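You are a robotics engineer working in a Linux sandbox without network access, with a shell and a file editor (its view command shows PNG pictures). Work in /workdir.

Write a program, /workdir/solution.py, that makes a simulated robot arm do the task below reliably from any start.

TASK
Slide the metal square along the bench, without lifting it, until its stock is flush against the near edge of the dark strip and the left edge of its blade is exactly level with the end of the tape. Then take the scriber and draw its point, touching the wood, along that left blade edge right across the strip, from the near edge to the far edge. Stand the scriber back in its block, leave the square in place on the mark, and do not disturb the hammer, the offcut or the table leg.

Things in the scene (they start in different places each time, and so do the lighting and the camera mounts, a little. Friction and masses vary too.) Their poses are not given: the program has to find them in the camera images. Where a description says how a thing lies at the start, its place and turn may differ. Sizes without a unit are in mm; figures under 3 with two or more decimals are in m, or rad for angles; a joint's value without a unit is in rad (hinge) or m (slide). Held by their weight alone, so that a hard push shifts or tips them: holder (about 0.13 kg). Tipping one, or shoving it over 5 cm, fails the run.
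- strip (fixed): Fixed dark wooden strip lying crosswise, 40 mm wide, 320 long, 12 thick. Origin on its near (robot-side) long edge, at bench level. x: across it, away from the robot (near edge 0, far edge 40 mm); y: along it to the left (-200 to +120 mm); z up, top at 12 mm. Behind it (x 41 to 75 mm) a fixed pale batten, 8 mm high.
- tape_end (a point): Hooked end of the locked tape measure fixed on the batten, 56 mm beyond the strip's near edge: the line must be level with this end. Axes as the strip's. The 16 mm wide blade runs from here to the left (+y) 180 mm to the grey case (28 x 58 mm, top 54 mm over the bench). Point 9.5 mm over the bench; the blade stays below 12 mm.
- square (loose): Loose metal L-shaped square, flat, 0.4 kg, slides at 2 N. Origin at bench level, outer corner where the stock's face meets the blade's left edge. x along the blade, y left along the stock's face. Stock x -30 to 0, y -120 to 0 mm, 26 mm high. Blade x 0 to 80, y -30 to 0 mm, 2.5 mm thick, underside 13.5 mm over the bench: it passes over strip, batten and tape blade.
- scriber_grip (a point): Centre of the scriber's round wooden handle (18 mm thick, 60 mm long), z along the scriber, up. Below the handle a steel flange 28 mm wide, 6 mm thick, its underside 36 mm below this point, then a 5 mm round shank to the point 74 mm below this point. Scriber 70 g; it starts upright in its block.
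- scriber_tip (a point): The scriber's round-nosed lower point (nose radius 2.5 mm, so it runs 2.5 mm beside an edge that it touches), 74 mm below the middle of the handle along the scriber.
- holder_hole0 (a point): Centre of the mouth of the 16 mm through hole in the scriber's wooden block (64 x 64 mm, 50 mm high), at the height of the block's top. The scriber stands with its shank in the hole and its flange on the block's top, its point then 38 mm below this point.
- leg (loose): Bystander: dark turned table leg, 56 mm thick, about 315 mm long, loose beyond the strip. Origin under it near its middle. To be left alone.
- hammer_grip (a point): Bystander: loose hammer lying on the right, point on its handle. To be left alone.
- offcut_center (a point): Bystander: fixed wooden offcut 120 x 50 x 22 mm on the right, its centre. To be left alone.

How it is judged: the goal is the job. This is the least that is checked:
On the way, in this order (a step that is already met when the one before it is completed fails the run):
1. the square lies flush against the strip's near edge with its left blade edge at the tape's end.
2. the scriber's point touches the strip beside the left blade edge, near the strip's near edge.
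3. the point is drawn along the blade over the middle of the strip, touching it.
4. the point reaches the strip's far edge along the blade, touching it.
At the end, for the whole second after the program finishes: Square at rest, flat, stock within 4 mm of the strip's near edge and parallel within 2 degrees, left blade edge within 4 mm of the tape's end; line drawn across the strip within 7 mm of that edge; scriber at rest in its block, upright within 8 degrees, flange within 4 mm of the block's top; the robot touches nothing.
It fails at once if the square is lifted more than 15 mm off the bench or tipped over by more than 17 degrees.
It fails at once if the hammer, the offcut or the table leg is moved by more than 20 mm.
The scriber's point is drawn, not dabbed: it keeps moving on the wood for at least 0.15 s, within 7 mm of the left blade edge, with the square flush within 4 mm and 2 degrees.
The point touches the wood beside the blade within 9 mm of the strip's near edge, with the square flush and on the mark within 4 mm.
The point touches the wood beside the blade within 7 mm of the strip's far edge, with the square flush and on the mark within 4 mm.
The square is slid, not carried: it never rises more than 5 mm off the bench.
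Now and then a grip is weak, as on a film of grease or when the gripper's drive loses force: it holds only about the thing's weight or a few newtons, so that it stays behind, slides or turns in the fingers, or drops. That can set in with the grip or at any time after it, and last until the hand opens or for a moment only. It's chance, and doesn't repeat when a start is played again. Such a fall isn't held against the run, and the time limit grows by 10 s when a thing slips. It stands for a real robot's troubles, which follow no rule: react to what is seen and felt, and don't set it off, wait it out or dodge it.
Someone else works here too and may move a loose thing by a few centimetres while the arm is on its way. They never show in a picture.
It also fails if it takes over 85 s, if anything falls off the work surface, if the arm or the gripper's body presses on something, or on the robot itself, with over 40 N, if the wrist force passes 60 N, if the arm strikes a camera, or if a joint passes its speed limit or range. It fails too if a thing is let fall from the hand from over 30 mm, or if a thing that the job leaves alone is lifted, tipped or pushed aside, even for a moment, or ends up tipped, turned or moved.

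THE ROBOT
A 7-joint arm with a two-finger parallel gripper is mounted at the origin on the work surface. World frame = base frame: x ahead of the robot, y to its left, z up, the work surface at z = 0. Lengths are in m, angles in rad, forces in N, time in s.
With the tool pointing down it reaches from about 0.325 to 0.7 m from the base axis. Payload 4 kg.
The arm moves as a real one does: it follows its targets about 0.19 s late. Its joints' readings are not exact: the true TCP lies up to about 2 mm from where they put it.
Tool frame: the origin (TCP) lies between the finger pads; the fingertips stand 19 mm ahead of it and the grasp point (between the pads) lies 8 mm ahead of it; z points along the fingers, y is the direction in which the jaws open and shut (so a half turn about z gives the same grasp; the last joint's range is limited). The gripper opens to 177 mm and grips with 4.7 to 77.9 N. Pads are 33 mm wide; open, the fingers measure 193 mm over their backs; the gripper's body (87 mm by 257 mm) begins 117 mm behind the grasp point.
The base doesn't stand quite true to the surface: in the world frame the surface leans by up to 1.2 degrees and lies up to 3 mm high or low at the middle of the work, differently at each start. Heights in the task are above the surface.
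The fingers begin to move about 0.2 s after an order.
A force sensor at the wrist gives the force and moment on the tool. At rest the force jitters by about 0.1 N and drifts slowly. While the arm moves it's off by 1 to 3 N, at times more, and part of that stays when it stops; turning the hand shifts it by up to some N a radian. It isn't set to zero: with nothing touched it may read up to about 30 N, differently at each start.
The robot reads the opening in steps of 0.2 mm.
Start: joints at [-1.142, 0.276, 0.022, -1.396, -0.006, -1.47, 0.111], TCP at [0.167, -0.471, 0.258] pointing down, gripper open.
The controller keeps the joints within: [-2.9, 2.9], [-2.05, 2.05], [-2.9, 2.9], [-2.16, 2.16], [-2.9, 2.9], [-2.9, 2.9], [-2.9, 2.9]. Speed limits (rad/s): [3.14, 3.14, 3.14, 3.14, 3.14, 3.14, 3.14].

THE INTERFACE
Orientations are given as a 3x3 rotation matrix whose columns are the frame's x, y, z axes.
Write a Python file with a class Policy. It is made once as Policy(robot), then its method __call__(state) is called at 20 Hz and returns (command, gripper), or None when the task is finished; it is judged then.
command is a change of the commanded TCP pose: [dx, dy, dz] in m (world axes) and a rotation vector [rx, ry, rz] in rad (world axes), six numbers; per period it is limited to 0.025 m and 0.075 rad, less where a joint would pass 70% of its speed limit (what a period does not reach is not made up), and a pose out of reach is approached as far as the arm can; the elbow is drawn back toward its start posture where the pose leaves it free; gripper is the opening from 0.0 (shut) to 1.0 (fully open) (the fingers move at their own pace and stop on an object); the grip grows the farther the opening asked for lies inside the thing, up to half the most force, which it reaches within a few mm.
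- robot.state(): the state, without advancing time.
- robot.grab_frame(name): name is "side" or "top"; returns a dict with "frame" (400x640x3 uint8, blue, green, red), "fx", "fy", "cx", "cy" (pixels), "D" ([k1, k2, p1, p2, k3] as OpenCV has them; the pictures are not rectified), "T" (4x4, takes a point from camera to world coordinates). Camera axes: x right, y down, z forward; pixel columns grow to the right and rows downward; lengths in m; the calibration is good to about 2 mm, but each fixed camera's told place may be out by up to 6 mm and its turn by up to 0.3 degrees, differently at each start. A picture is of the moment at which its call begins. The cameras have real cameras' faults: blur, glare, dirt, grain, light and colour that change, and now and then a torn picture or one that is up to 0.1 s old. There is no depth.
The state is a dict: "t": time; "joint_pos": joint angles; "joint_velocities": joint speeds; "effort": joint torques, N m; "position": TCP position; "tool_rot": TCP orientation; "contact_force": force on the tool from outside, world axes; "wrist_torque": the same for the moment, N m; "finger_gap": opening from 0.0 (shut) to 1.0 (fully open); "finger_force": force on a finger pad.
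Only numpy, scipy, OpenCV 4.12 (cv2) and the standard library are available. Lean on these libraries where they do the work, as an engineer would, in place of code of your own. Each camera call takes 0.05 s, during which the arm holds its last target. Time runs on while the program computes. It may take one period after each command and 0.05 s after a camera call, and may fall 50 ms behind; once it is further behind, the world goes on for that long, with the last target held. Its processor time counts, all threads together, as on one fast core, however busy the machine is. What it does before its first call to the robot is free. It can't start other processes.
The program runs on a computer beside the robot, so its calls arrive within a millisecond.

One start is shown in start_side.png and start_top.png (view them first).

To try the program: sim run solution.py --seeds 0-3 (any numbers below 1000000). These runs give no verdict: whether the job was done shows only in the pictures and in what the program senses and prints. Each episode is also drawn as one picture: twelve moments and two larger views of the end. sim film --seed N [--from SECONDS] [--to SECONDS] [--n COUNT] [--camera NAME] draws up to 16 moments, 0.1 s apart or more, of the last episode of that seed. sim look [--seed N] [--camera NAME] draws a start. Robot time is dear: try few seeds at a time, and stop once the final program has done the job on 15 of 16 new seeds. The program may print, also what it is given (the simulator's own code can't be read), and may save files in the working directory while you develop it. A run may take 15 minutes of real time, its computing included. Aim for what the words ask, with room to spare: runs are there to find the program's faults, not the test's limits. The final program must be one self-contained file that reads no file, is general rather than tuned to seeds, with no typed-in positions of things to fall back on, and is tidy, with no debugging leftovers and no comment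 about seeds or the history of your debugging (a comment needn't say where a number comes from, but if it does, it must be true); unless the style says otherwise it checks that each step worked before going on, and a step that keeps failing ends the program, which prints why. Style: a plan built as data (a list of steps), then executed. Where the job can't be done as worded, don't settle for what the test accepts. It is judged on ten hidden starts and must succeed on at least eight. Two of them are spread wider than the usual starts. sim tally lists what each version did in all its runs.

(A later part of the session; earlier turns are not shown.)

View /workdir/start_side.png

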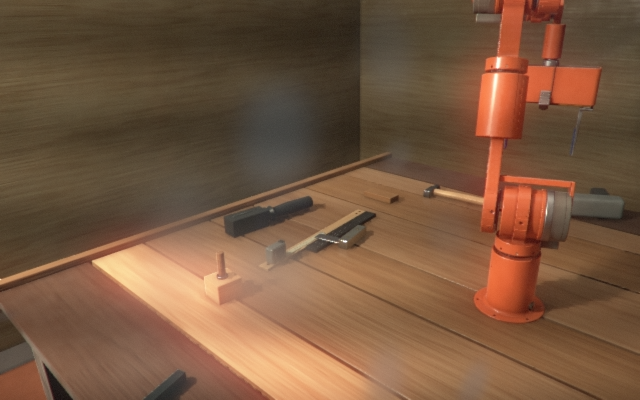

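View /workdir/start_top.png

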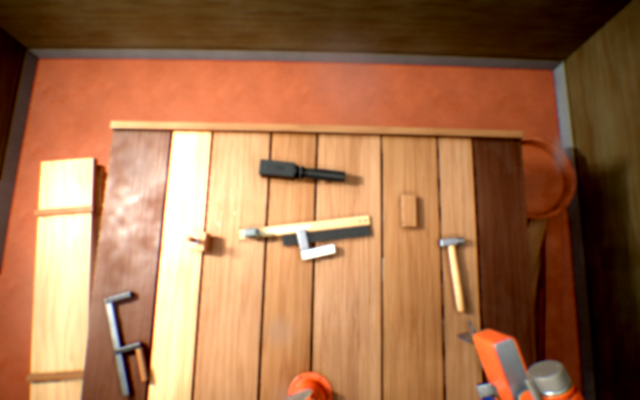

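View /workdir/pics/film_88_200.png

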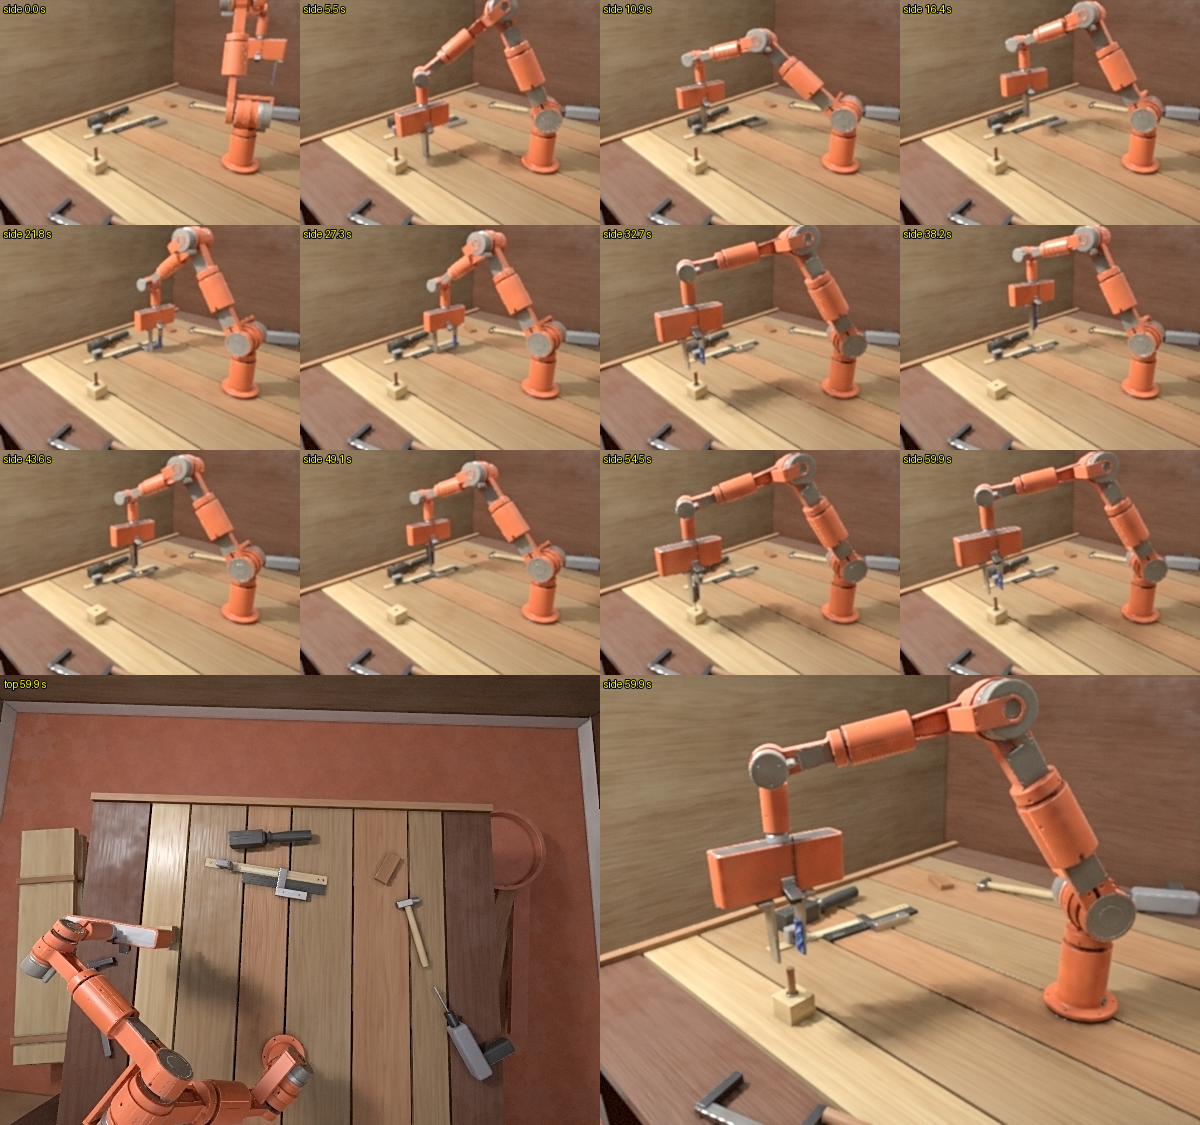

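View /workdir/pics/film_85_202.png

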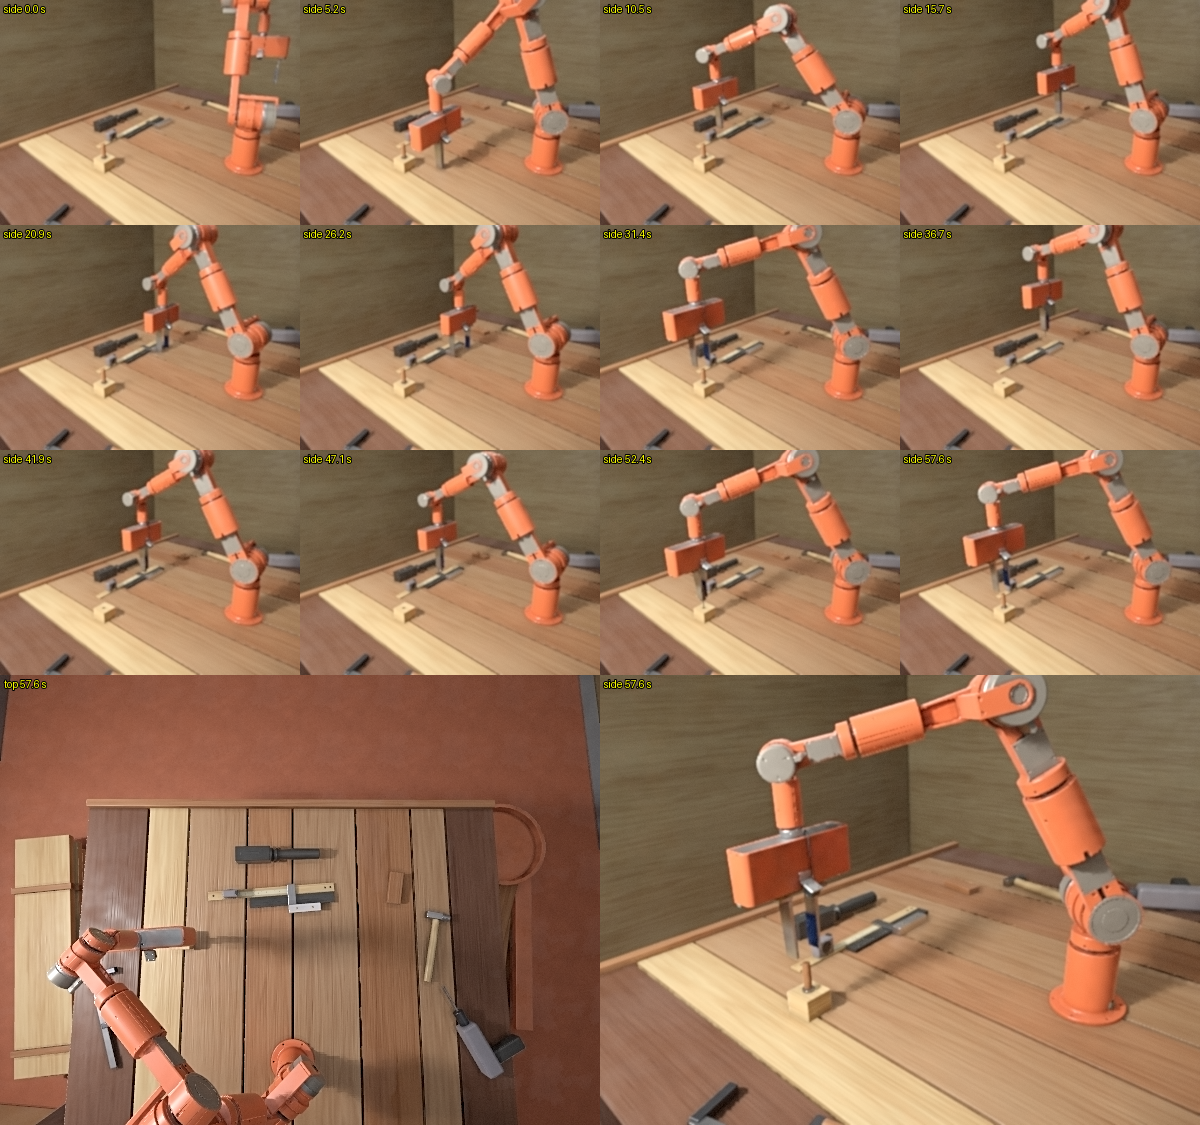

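```bash
cd /workdir; for b in "204 205 206 207" "208 209 210 211"; do for s in $b; do sim run solution.py --seeds $s > f$s.txt 2>&1 & done; wait; done; cat f20[4-9].txt f21[01].txt | grep -v '^1 run\|printed:'
```

```text
seed 204: stopped at 85.00 s: out of time (85.0 s, 2.65 s of it while the program computed)
  peaks (forces smoothed over 0.04 s; joint_speed as a share of its limit): {'wrist_N': 18.46, 'joint_speed': 0.31}
    square flush, blade edge felt +0.1 mm from the tape's end
    37.5 s, carry it to the square: the scriber is slipping in the fingers
    48.9 s, take the scriber: the scriber is slipping in the fingers
    61.5 s, carry it to the square: the scriber is slipping in the fingers
seed 204 drawn, picture: /workdir/pics/film_89_204.png
seed 205: ran (56.54 s, 1.24 s of it while the program computed)
  peaks (forces smoothed over 0.04 s; joint_speed as a share of its limit): {'wrist_N': 16.33, 'joint_speed': 0.4}
    square flush, blade edge felt +0.2 mm from the tape's end
    line drawn from x = 1.0 to 40.1 mm, 2.7 to 3.4 mm from the blade edge, under 7 to 17 N
    done after 54.9 s
seed 205 drawn, picture: /workdir/pics/film_91_205.png
seed 206: ran (65.13 s, 1.83 s of it while the program computed)
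  peaks (forces smoothed over 0.04 s; joint_speed as a share of its limit): {'wrist_N': 17.01, 'joint_speed': 0.3}
    square flush, blade edge felt +0.0 mm from the tape's end
    36.4 s, take the scriber: the fingers have no firm grip on the handle
    line drawn from x = 1.0 to 39.6 mm, 2.4 to 3.4 mm from the blade edge, under 6 to 17 N
    done after 63.5 s
seed 206 drawn, picture: /workdir/pics/film_90_206.png
seed 207: stopped at 95.01 s: out of time (95.01 s, 2.81 s of it while the program computed)
  peaks (forces smoothed over 0.04 s; joint_speed as a share of its limit): {'wrist_N': 11.71, 'joint_speed': 0.66}
    square flush, blade edge felt -0.3 mm from the tape's end
    36.0 s, carry it to the square: the scriber is slipping in the fingers
    50.3 s, take the scriber: the scriber is not to be seen in its block
    83.7 s, take the scriber: the fingers have no firm grip on the handle
seed 207 drawn, picture: /workdir/pics/film_92_207.png
seed 208: ran (57.19 s, 1.64 s of it while the program computed)
  peaks (forces smoothed over 0.04 s; joint_speed as a share of its limit): {'wrist_N': 16.53, 'joint_speed': 0.39}
    square flush, blade edge felt -0.2 mm from the tape's end
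    line drawn from x = 1.0 to 40.8 mm, 2.4 to 3.5 mm from the blade edge, under 7 to 17 N
    done after 55.6 s
seed 208 drawn, picture: /workdir/pics/film_95_208.png
seed 209: ran (58.05 s, 1.65 s of it while the program computed)
  peaks (forces smoothed over 0.04 s; joint_speed as a share of its limit): {'wrist_N': 17.77, 'joint_speed': 0.39}
    square flush, blade edge felt -0.3 mm from the tape's end
    line drawn from x = 1.3 to 41.6 mm, 3.2 to 4.0 mm from the blade edge, under 7 to 17 N
    done after 56.5 s
seed 209 drawn, picture: /workdir/pics/film_93_209.png
seed 210: ran (59.83 s, 1.57 s of it while the program computed)
  peaks (forces smoothed over 0.04 s; joint_speed as a share of its limit): {'wrist_N': 17.36, 'joint_speed': 0.33}
    square flush, blade edge felt -0.0 mm from the tape's end
    line drawn from x = 1.0 to 40.9 mm, 3.2 to 3.6 mm from the blade edge, under 7 to 18 N
    done after 58.2 s
seed 210 drawn, picture: /workdir/pics/film_94_210.png
seed 211: ran (60.09 s, 1.64 s of it while the program computed)
  peaks (forces smoothed over 0.04 s; joint_speed as a share of its limit): {'wrist_N': 16.16, 'joint_speed': 0.36}
    square flush, blade edge felt -0.4 mm from the tape's end
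    line drawn from x = 1.0 to 41.4 mm, 2.4 to 3.4 mm from the blade edge, under 7 to 16 N
    done after 58.5 s
seed 211 drawn, picture: /workdir/pics/film_96_211.png
```

```bash
cd /workdir; sim film --seed 207 --from 34 --to 64 --n 16 --camera side; sim run dev.py --seeds 204 > o1.txt 2>&1; cat o1.txt
```

View /workdir/pics/film_92_207.png

```text
picture: /workdir/pics/part_1_207.png
seed 204: ran (77.18 s, 2.48 s of it while the program computed)
  peaks (forces smoothed over 0.04 s; joint_speed as a share of its limit): {'wrist_N': 17.61, 'joint_speed': 0.38}
  printed:
      0.0 == survey
      0.3 survey [ 590.91   39.14 -114.87] -46.37
      0.3 == feel the bench
    key 704778
      5.3 bench 6.42
      5.3 == feel the tape case
     10.5 case y 0.13 0.47
     10.7 == feel the strip
     13.1 bench 2.99
     15.0 strip x 0.53
     15.2 == reach behind the square
     17.0 follow [-4.95 -0.44  4.15] 0.65 [-3.77 -0.98  3.6 ] 0.65
     19.2 bench -0.70
     19.4 == push the square flush
     21.9 press -0.81 0.12
     22.0 refit [   3.52    2.52    7.63  589.06   39.73 -111.24  -45.72]
     22.0 == slide the square to the mark
     26.6 caged 0.28 119.68 26.23
     26.9 == seat the square
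     29.0 press -0.08 0.07
     29.2 == check the square
     30.3 fingers [0.7  0.35 0.  ] 0.77
     30.3 on mark 0.68 0.70 3.49 0.08
    square flush, blade edge felt -0.1 mm from the tape's end
     30.3 == take the scriber
     32.0 fingers [ 2.1 -0.  -0. ] 0.73
     32.0 on mark 0.69 0.70 1.74 0.08
     32.0 block [ 563.7   284.11 -276.67] 0.65 0.64
     34.8 grip 17.23 38.95
     36.0 hold 0.72 [2.5  8.47 0.86] 0.73
     36.0 == carry it to the square
     37.7 hold 0.63 [ 8.5   6.72 13.75] 0.69
    37.7 s, carry it to the square: the scriber is slipping in the fingers
     37.7 == put the scriber back
     39.5 hold 0.72 [ 4.5   4.22 17.62] 0.73
     39.5 block [ 565.77  282.84 1274.45] 0.68
     44.8 seated 20.42 (0.007, 0)
     45.8 == take the scriber
     46.9 fingers [ 0.7  0.  -0. ] 0.74
     46.9 on mark 0.68 0.70 1.98 0.08
     46.9 block [ 563.11  283.32 1281.43] 0.65 0.65
     49.5 grip 17.70 8.03
    50.0 s, take the scriber: the fingers have no firm grip on the handle
     50.0 == take the scriber
     51.0 fingers [ 1.05 -0.35 -0.  ] 0.72
     51.0 on mark 0.68 0.70 1.87 0.08
     51.0 block [ 562.63  283.82 1284.76] 0.64 0.64
     53.7 grip 17.23 38.95
     54.9 hold 0.72 [0.25 7.48 1.86] 0.73
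     54.9 == carry it to the square
     56.6 hold 0.67 [ 6.5   7.23 16.76] 0.69
     56.6 on mark 0.69 0.70 4.23 0.08
     56.6 == feel for the edge with the point
     60.9 edge -0.09
     61.1 == scribe the line
     63.9 landed 11.35
    line drawn from x = 1.1 to 40.6 mm, 2.6 to 3.5 mm from the blade edge, under 6 to 17 N
     67.2 == stand the scriber in its block
     69.3 hold 0.69 [0.5  7.08 1.58] 0.69
     69.3 block [ 562.98  284.05 -276.67] 0.68
     74.0 seated 12.62 (0, 0)
     75.0 == inspect
     75.4 block [ 562.36  283.58 -293.33] 0.62 0.63
     75.4 on mark 0.69 0.70 1.93 0.08
     75.8 top False
    done after 75.8 s
seed 204 drawn, picture: /workdir/pics/film_97_204.png
1 run
```

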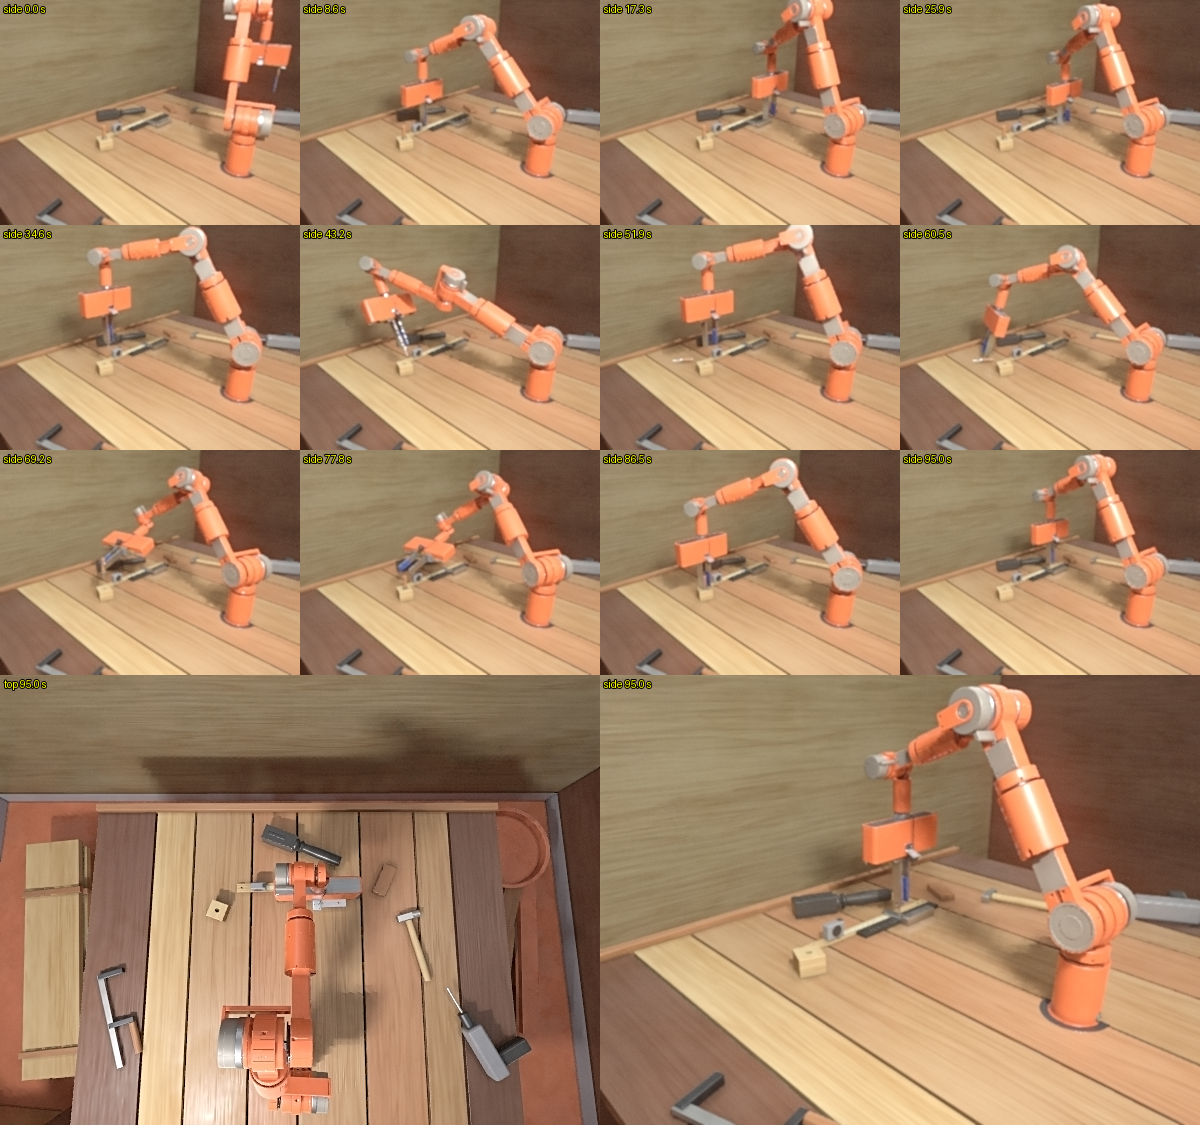

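View /workdir/pics/part_1_207.png

```bash
cd /workdir; cat th.py; ls data/r_*_p*.pkl | sed 's/_p.*//' | sort | uniq -c | wc -l; sim run dev.py --seeds 207 > o2.txt 2>&1; sed -n '/take the scriber/,$p' o2.txt; grep key o2.txt
```

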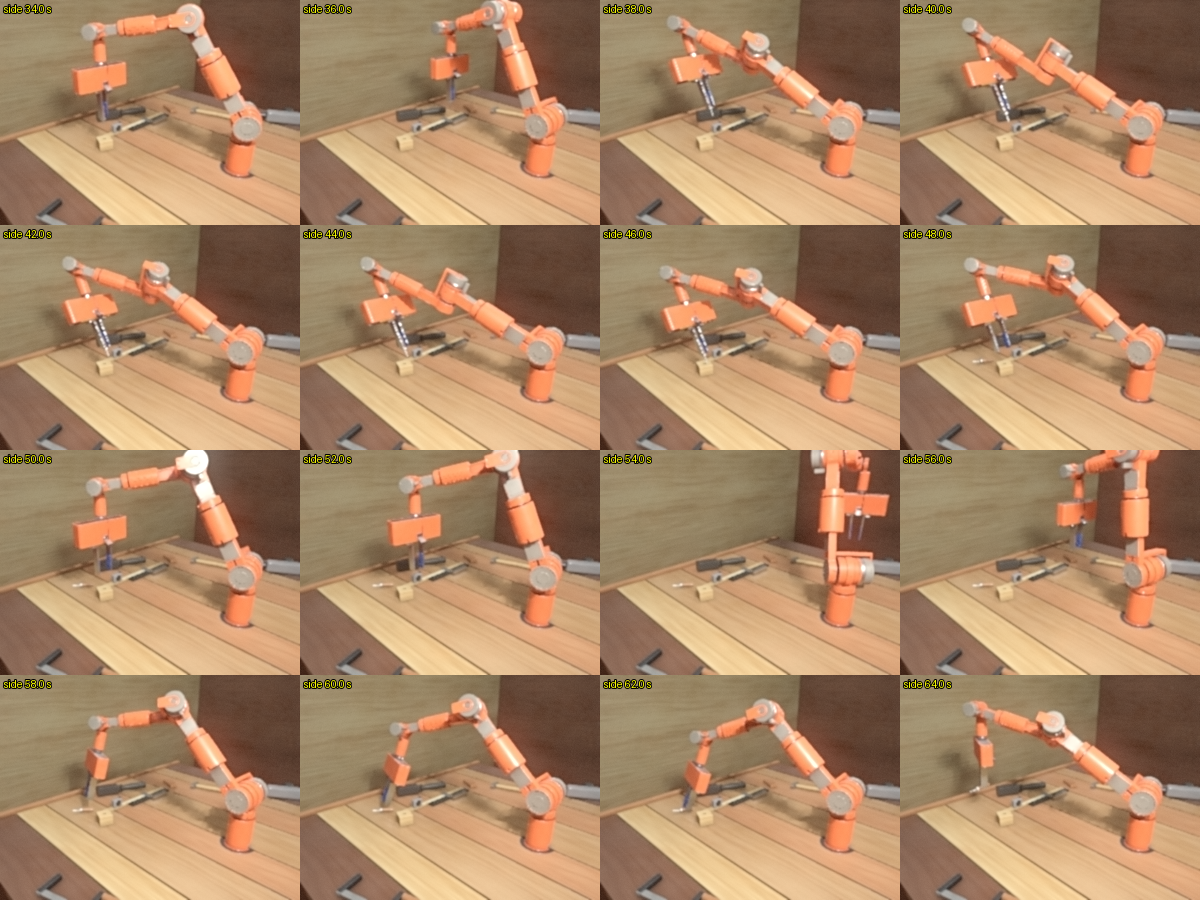

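```text
from pv import *
import a_vision;a_vision.note=lambda *a:None
import glob
for key in '269514 185923 449456 071460 546866 284070 877858 900512'.split():
  P=loadp(key);o=[]
  for p in P[2:]:
    if p['name']!='side' or not p['hold']:continue
    C,v=viewof(P,p);r=[]
    for d in ((0,0,0),(0,-.012,0),(0,0,.25),(0,-.025,0)):
        f,e=find_hold(v,Frame(p['point'],p['rot']),Hold(*np.add((0,.01,0),d)));r.append('%.2f'%(f.score-e))
    o.append('/'.join(r))
  print(key,*o[:5])
22
     28.3 == take the scriber
     30.3 fingers [ 0.35 -3.15 -0.  ] 0.43
     30.3 on mark 0.59 0.41 162.22 0.08
     30.3 block [ 546.16  294.42 1215.08] 0.48 0.52
     33.1 grip 17.39 23.62
    33.6 s, take the scriber: the fingers have no firm grip on the handle
     33.6 == take the scriber
     34.6 fingers [1.05 0.7  0.  ] 0.49
     34.6 on mark 0.58 0.36 160.82 0.08
     34.6 block [ 546.43  294.27 1221.43] 0.45 0.52
     37.3 grip 17.23 38.95
     38.4 hold 0.58 [ 3.25  9.65 -2.58] 0.59
     38.4 == carry it to the square
     40.2 hold 0.51 [18.25 46.15 27.5 ] 0.61
    40.2 s, carry it to the square: the scriber is slipping in the fingers
     40.2 == put the scriber back
     43.1 resync [-2.24 32.34  0.12]
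     44.1 hold 0.37 [27.5  45.89 -7.74] 0.43
     44.1 block [ 546.56  293.99 1227.78] 0.57
     47.1 resync [7.94 0.97 1.18]
     50.9 seated 5.14 (0, 0)
     51.8 == take the scriber
     53.7 resync [0.86 0.57 5.44]
     54.4 fingers [ 1.75 -0.    0.  ] 0.45
     54.4 on mark 0.58 0.34 169.03 0.08
     54.4 block [ 545.44  293.17 1171.75] 0.39 0.57
    54.4 s, take the scriber: the scriber is not to be seen in its block
     54.4 == look for the scriber
     55.4 block [ 552.69  290.55 1237.78] 0.39 0.57
     55.4 == pick up the scriber
     58.5 lying [([682.0, 312.0, 11.0], 0.88), ([541.0, -111.0, 105.0], 0.83), ([691.0, 304.0, 144.0], 0.77), ([516.0, -184.0, 161.0], 0.73)]
     65.0 picked 17.39 38.95 [ 70.68 346.24   6.29]
     69.3 == put the scriber back
     70.5 hold 0.53 [30.14  9.14 73.25] 0.55
     70.5 block [ 546.3   294.03 1221.11] 0.55
     75.1 seated 14.54 (0, 0)
     76.0 == take the scriber
     79.1 fingers [ 1.4   2.45 -0.  ] 0.43
     79.1 on mark 0.58 0.29 191.59 0.08
     79.1 block [ 545.39  294.59 1228.1 ] 0.47 0.49
     82.2 grip 17.23 38.95
     83.4 hold 0.60 [ 0.25  8.15 -0.86] 0.61
     83.4 == carry it to the square
     85.4 hold 0.62 [ 0.75  7.9  -1.29] 0.62
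     85.4 on mark 0.59 0.00 88.04 0.08
     85.4 == feel for the edge with the point
     89.6 edge 0.34
     89.8 == scribe the line
     92.1 landed 11.46
seed 207 drawn, picture: /workdir/pics/film_98_207.png
1 run
    key 374856
```

```bash
cd /workdir; cat pv.py; cat > hv.py <<'E'
from pv import *
import sys
tiles=[]
for key in sys.argv[1:]:
  P=loadp(key);first=[p for p in P if p['name']=='side'][0]
  F=Picture(first['frames'])
  for p in P[2:]:
    if p['name']!='side' or not p['hold']:continue
    C,v=viewof(P,p)
    u,w=np.round(v.camera.project(p['point']+[0,0,-.025])).astype(int)
    a=v.picture.image;b=F.image
    d=np.log(a+8)-np.log(b+8); d-=np.median(d.reshape(-1,3),0)
    col=[cv2.resize(np.clip(x[w-30:w+30,u-30:u+30],0,255).astype(np.uint8),None,fx=3.3,fy=3.3,interpolation=cv2.INTER_CUBIC) for x in (a,128+150*d)]
    tiles.append(np.vstack(col))
while len(tiles)%7: tiles.append(0*tiles[0])
cv2.imwrite('z.png',np.vstack([np.hstack(tiles[i:i+7]) for i in range(0,len(tiles),7)]))
E
python3 hv.py 704778 374856
```

View /workdir/z.png

```text
from tv import *
import pickle,glob
def loadp(key): return [pickle.load(open(f,'rb')) for f in sorted(glob.glob(f'data/r_{key}_p*.pkl'))]
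def calof(P,vals):
    C=Calibration({n:[p for p in P if p['name']==n][0]['frames'][0] for n in('top','side')});C.adopt(vals);return C
def viewof(P,p,vals=None):
    C=calof(P,p['cal'] if vals is None else vals);return C,View(C.cameras[p['name']],Picture(p['frames']),C.bench,[(hand_solids(p['gap']),Frame(p['point']-FINGER_REACH*p['rot'][:,2],p['rot']))])
if __name__=='__main__':
    P=loadp(sys.argv[1]);ims=[]
    for p in P[3:]:
        if p['name']=='side':
            C,v=viewof(P,p);im=draw(v,[],p['point']-[0,0,.04],w=45,h=45,k=7);cv2.putText(im,p['step']+' %.1f'%p['t'],(5,20),0,.7,(255,255,255));ims.append(im)
    p=P[-1];C,v=viewof(P,p);m=C.strip_pose+turn(C.strip_pose[2])@[0,C.mark,0]
    ims.append(draw(v,[(STRIP,C.strip_pose),(CASE,case_poses(C.strip_pose,C.mark)[0]),(SQUARE,m)],to_world(C.strip,[0,.06,0]),w=63,h=63,k=5))
    while len(ims)%3: ims.append(ims[0]*0)
    cv2.imwrite('z.png',cv2.vconcat([cv2.hconcat(ims[k:k+3]) for k in range(0,len(ims),3)]))
```

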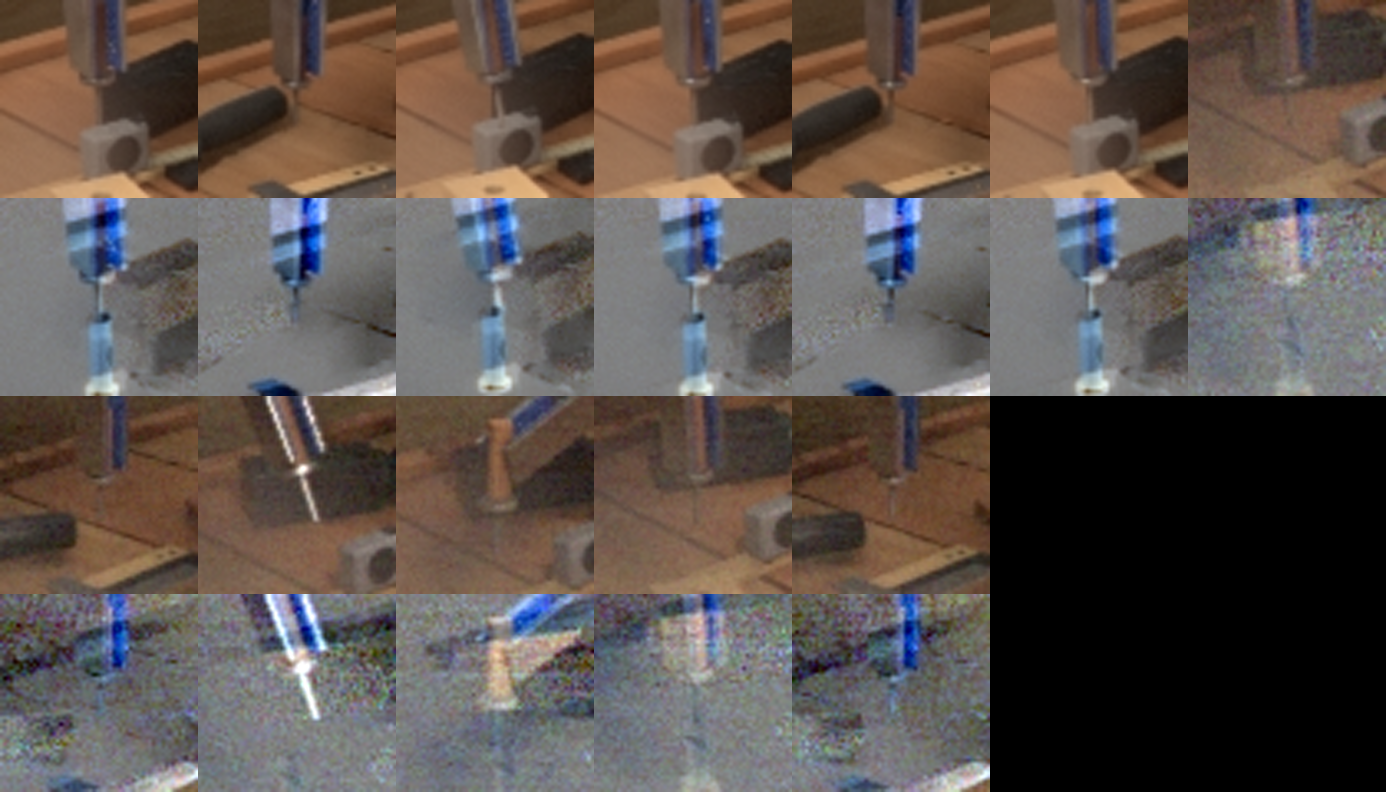

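```bash
cd /workdir; head -20 tv.py; cat > sb.py <<'E'
from pv import *
import re,multiprocessing as mp
def job(key):
  P=loadp(key);out=[]
  try: notes=pickle.load(open(f'data/r_{key}.pkl','rb'))[1]
  except: return out
  for p in P[2:]:
    if p['name']!='side':continue
    n=[x for x in notes if ' block [' in x and abs(float(x[:5])-p['t'])<.4]
    if not n: continue
    pose=np.array(re.search(r'\[(.*)\]',n[0]).group(1).split(),float)/1e3
    C,v=viewof(P,p)
    s=find_standing_scriber(v,pose[:2],(.09,.09))
    e=best_fit(find_block(v,q[:2],.008,HOLE) for q in (s.pose,pose))
    def only(sol,ps,bl): 
        g=ps+grid((0,0,0),(.002,.002,0),(.001,.001,1))
        return v.scorer(sol,ps,bl)(g).max()
    a=only(STANDING_SCRIBER,s.pose,[]);b=only(HOLE,e.pose,[])
    # darkness of the top around the hole against the rim
    L=v.picture.brightness;G=v.picture.greyness
    tw=unit(np.r_[v.camera.eye[:2]-e.pose[:2],0]);sd=np.cross(tw,Z)
    def m(ch,ps,sp): return v.mean(ch,ps*[1,1,0],np.array([x*tw+y*sd+BLOCK_TOP*Z for x,y in sp]))[0]
    ps=pose
    rim=[(0.0,.024),(0,-.024),(.024,0)];beh=[(-.018,0),(-.022,0),(-.026,0)]
    out.append('%s %5.1f %-22s held=%d  st %.2f em %.2f ratio %.2f | scr %.2f hole %.2f | behind %.2f %.2f'%(key,p['t'],p['step'][9:31],p['hold'] is not None,s.score,e.score,s.score/e.score,a,b,m(L,ps,beh)-m(L,ps,rim),m(G,ps,beh)-m(G,ps,rim)))
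  return out
keys=sorted({f[7:13] for f in glob.glob('data/r_*_p*.pkl')})
with mp.Pool(4) as p: R=sum(p.map(job,keys),[])
R.sort(key=lambda s:float(s.split('ratio')[1][:5]))
print('\n'.join(R))
E
python3 sb.py
```

```text
import sys,time; sys.path.insert(0,'src')
from a_vision import *
import a_vision; a_vision.note=print
from dv import load
np.set_printoptions(precision=1,suppress=True,linewidth=200)
def draw(view,items,P,w=130,h=60,k=3.6):
    u,v=view.camera.project(np.array([P]))[0].astype(int)
    im=cv2.resize(view.picture.image[v-h:v+h,u-w:u+w].clip(0,255).astype(np.uint8),None,fx=k,fy=k,interpolation=cv2.INTER_CUBIC)
    for s,p in items:
        f=view.bench.frame(p);o=Outline(view.camera,view.picture,s,f)
        for q in view.camera.project(to_world(f,o.points)): cv2.circle(im,tuple((((q-[u-w,v-h])+.5)*k-.5).round().astype(int).tolist()),1,(0,255,0),-1)
    return im
if __name__=='__main__':
  ims=[]
  for i in range(16):
    st,fr=load(i);b=Bench(0,0,0);T=[time.process_time()]
    V={n:View(Camera(fr[n][0],np.zeros(6)),Picture(fr[n][:3]),b) for n in fr};T.append(time.process_time())
    S=dict(zip(('top','side'),find_strip(V['top'],V['side'])));T.append(time.process_time())
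    marks=np.arange(-.12,.1,.001);out=[];items={}
    for n in V:
multiprocessing.pool.RemoteTraceback: 
"""
Traceback (most recent call last):
  File "/workdir/sb.py", line 25, in job
    out.append('%s %5.1f %-22s held=%d  st %.2f em %.2f ratio %.2f | scr %.2f hole %.2f | behind %.2f %.2f'%(key,p['t'],p['step'][9:31],p['hold'] is not None,s.score,e.score,s.score/e.score,a,b,m(L,ps,beh)-m(L,ps,rim),m(G,ps,beh)-m(G,ps,rim)))
                                                                                                                                        ~^^^^^^^^
KeyError: 'hold'
"""

The above exception was the direct cause of the following exception:

Traceback (most recent call last):
  File "/workdir/sb.py", line 28, in <module>
    with mp.Pool(4) as p: R=sum(p.map(job,keys),[])
                                ~~~~~^^^^^^^^^^
KeyError: 'hold'
```

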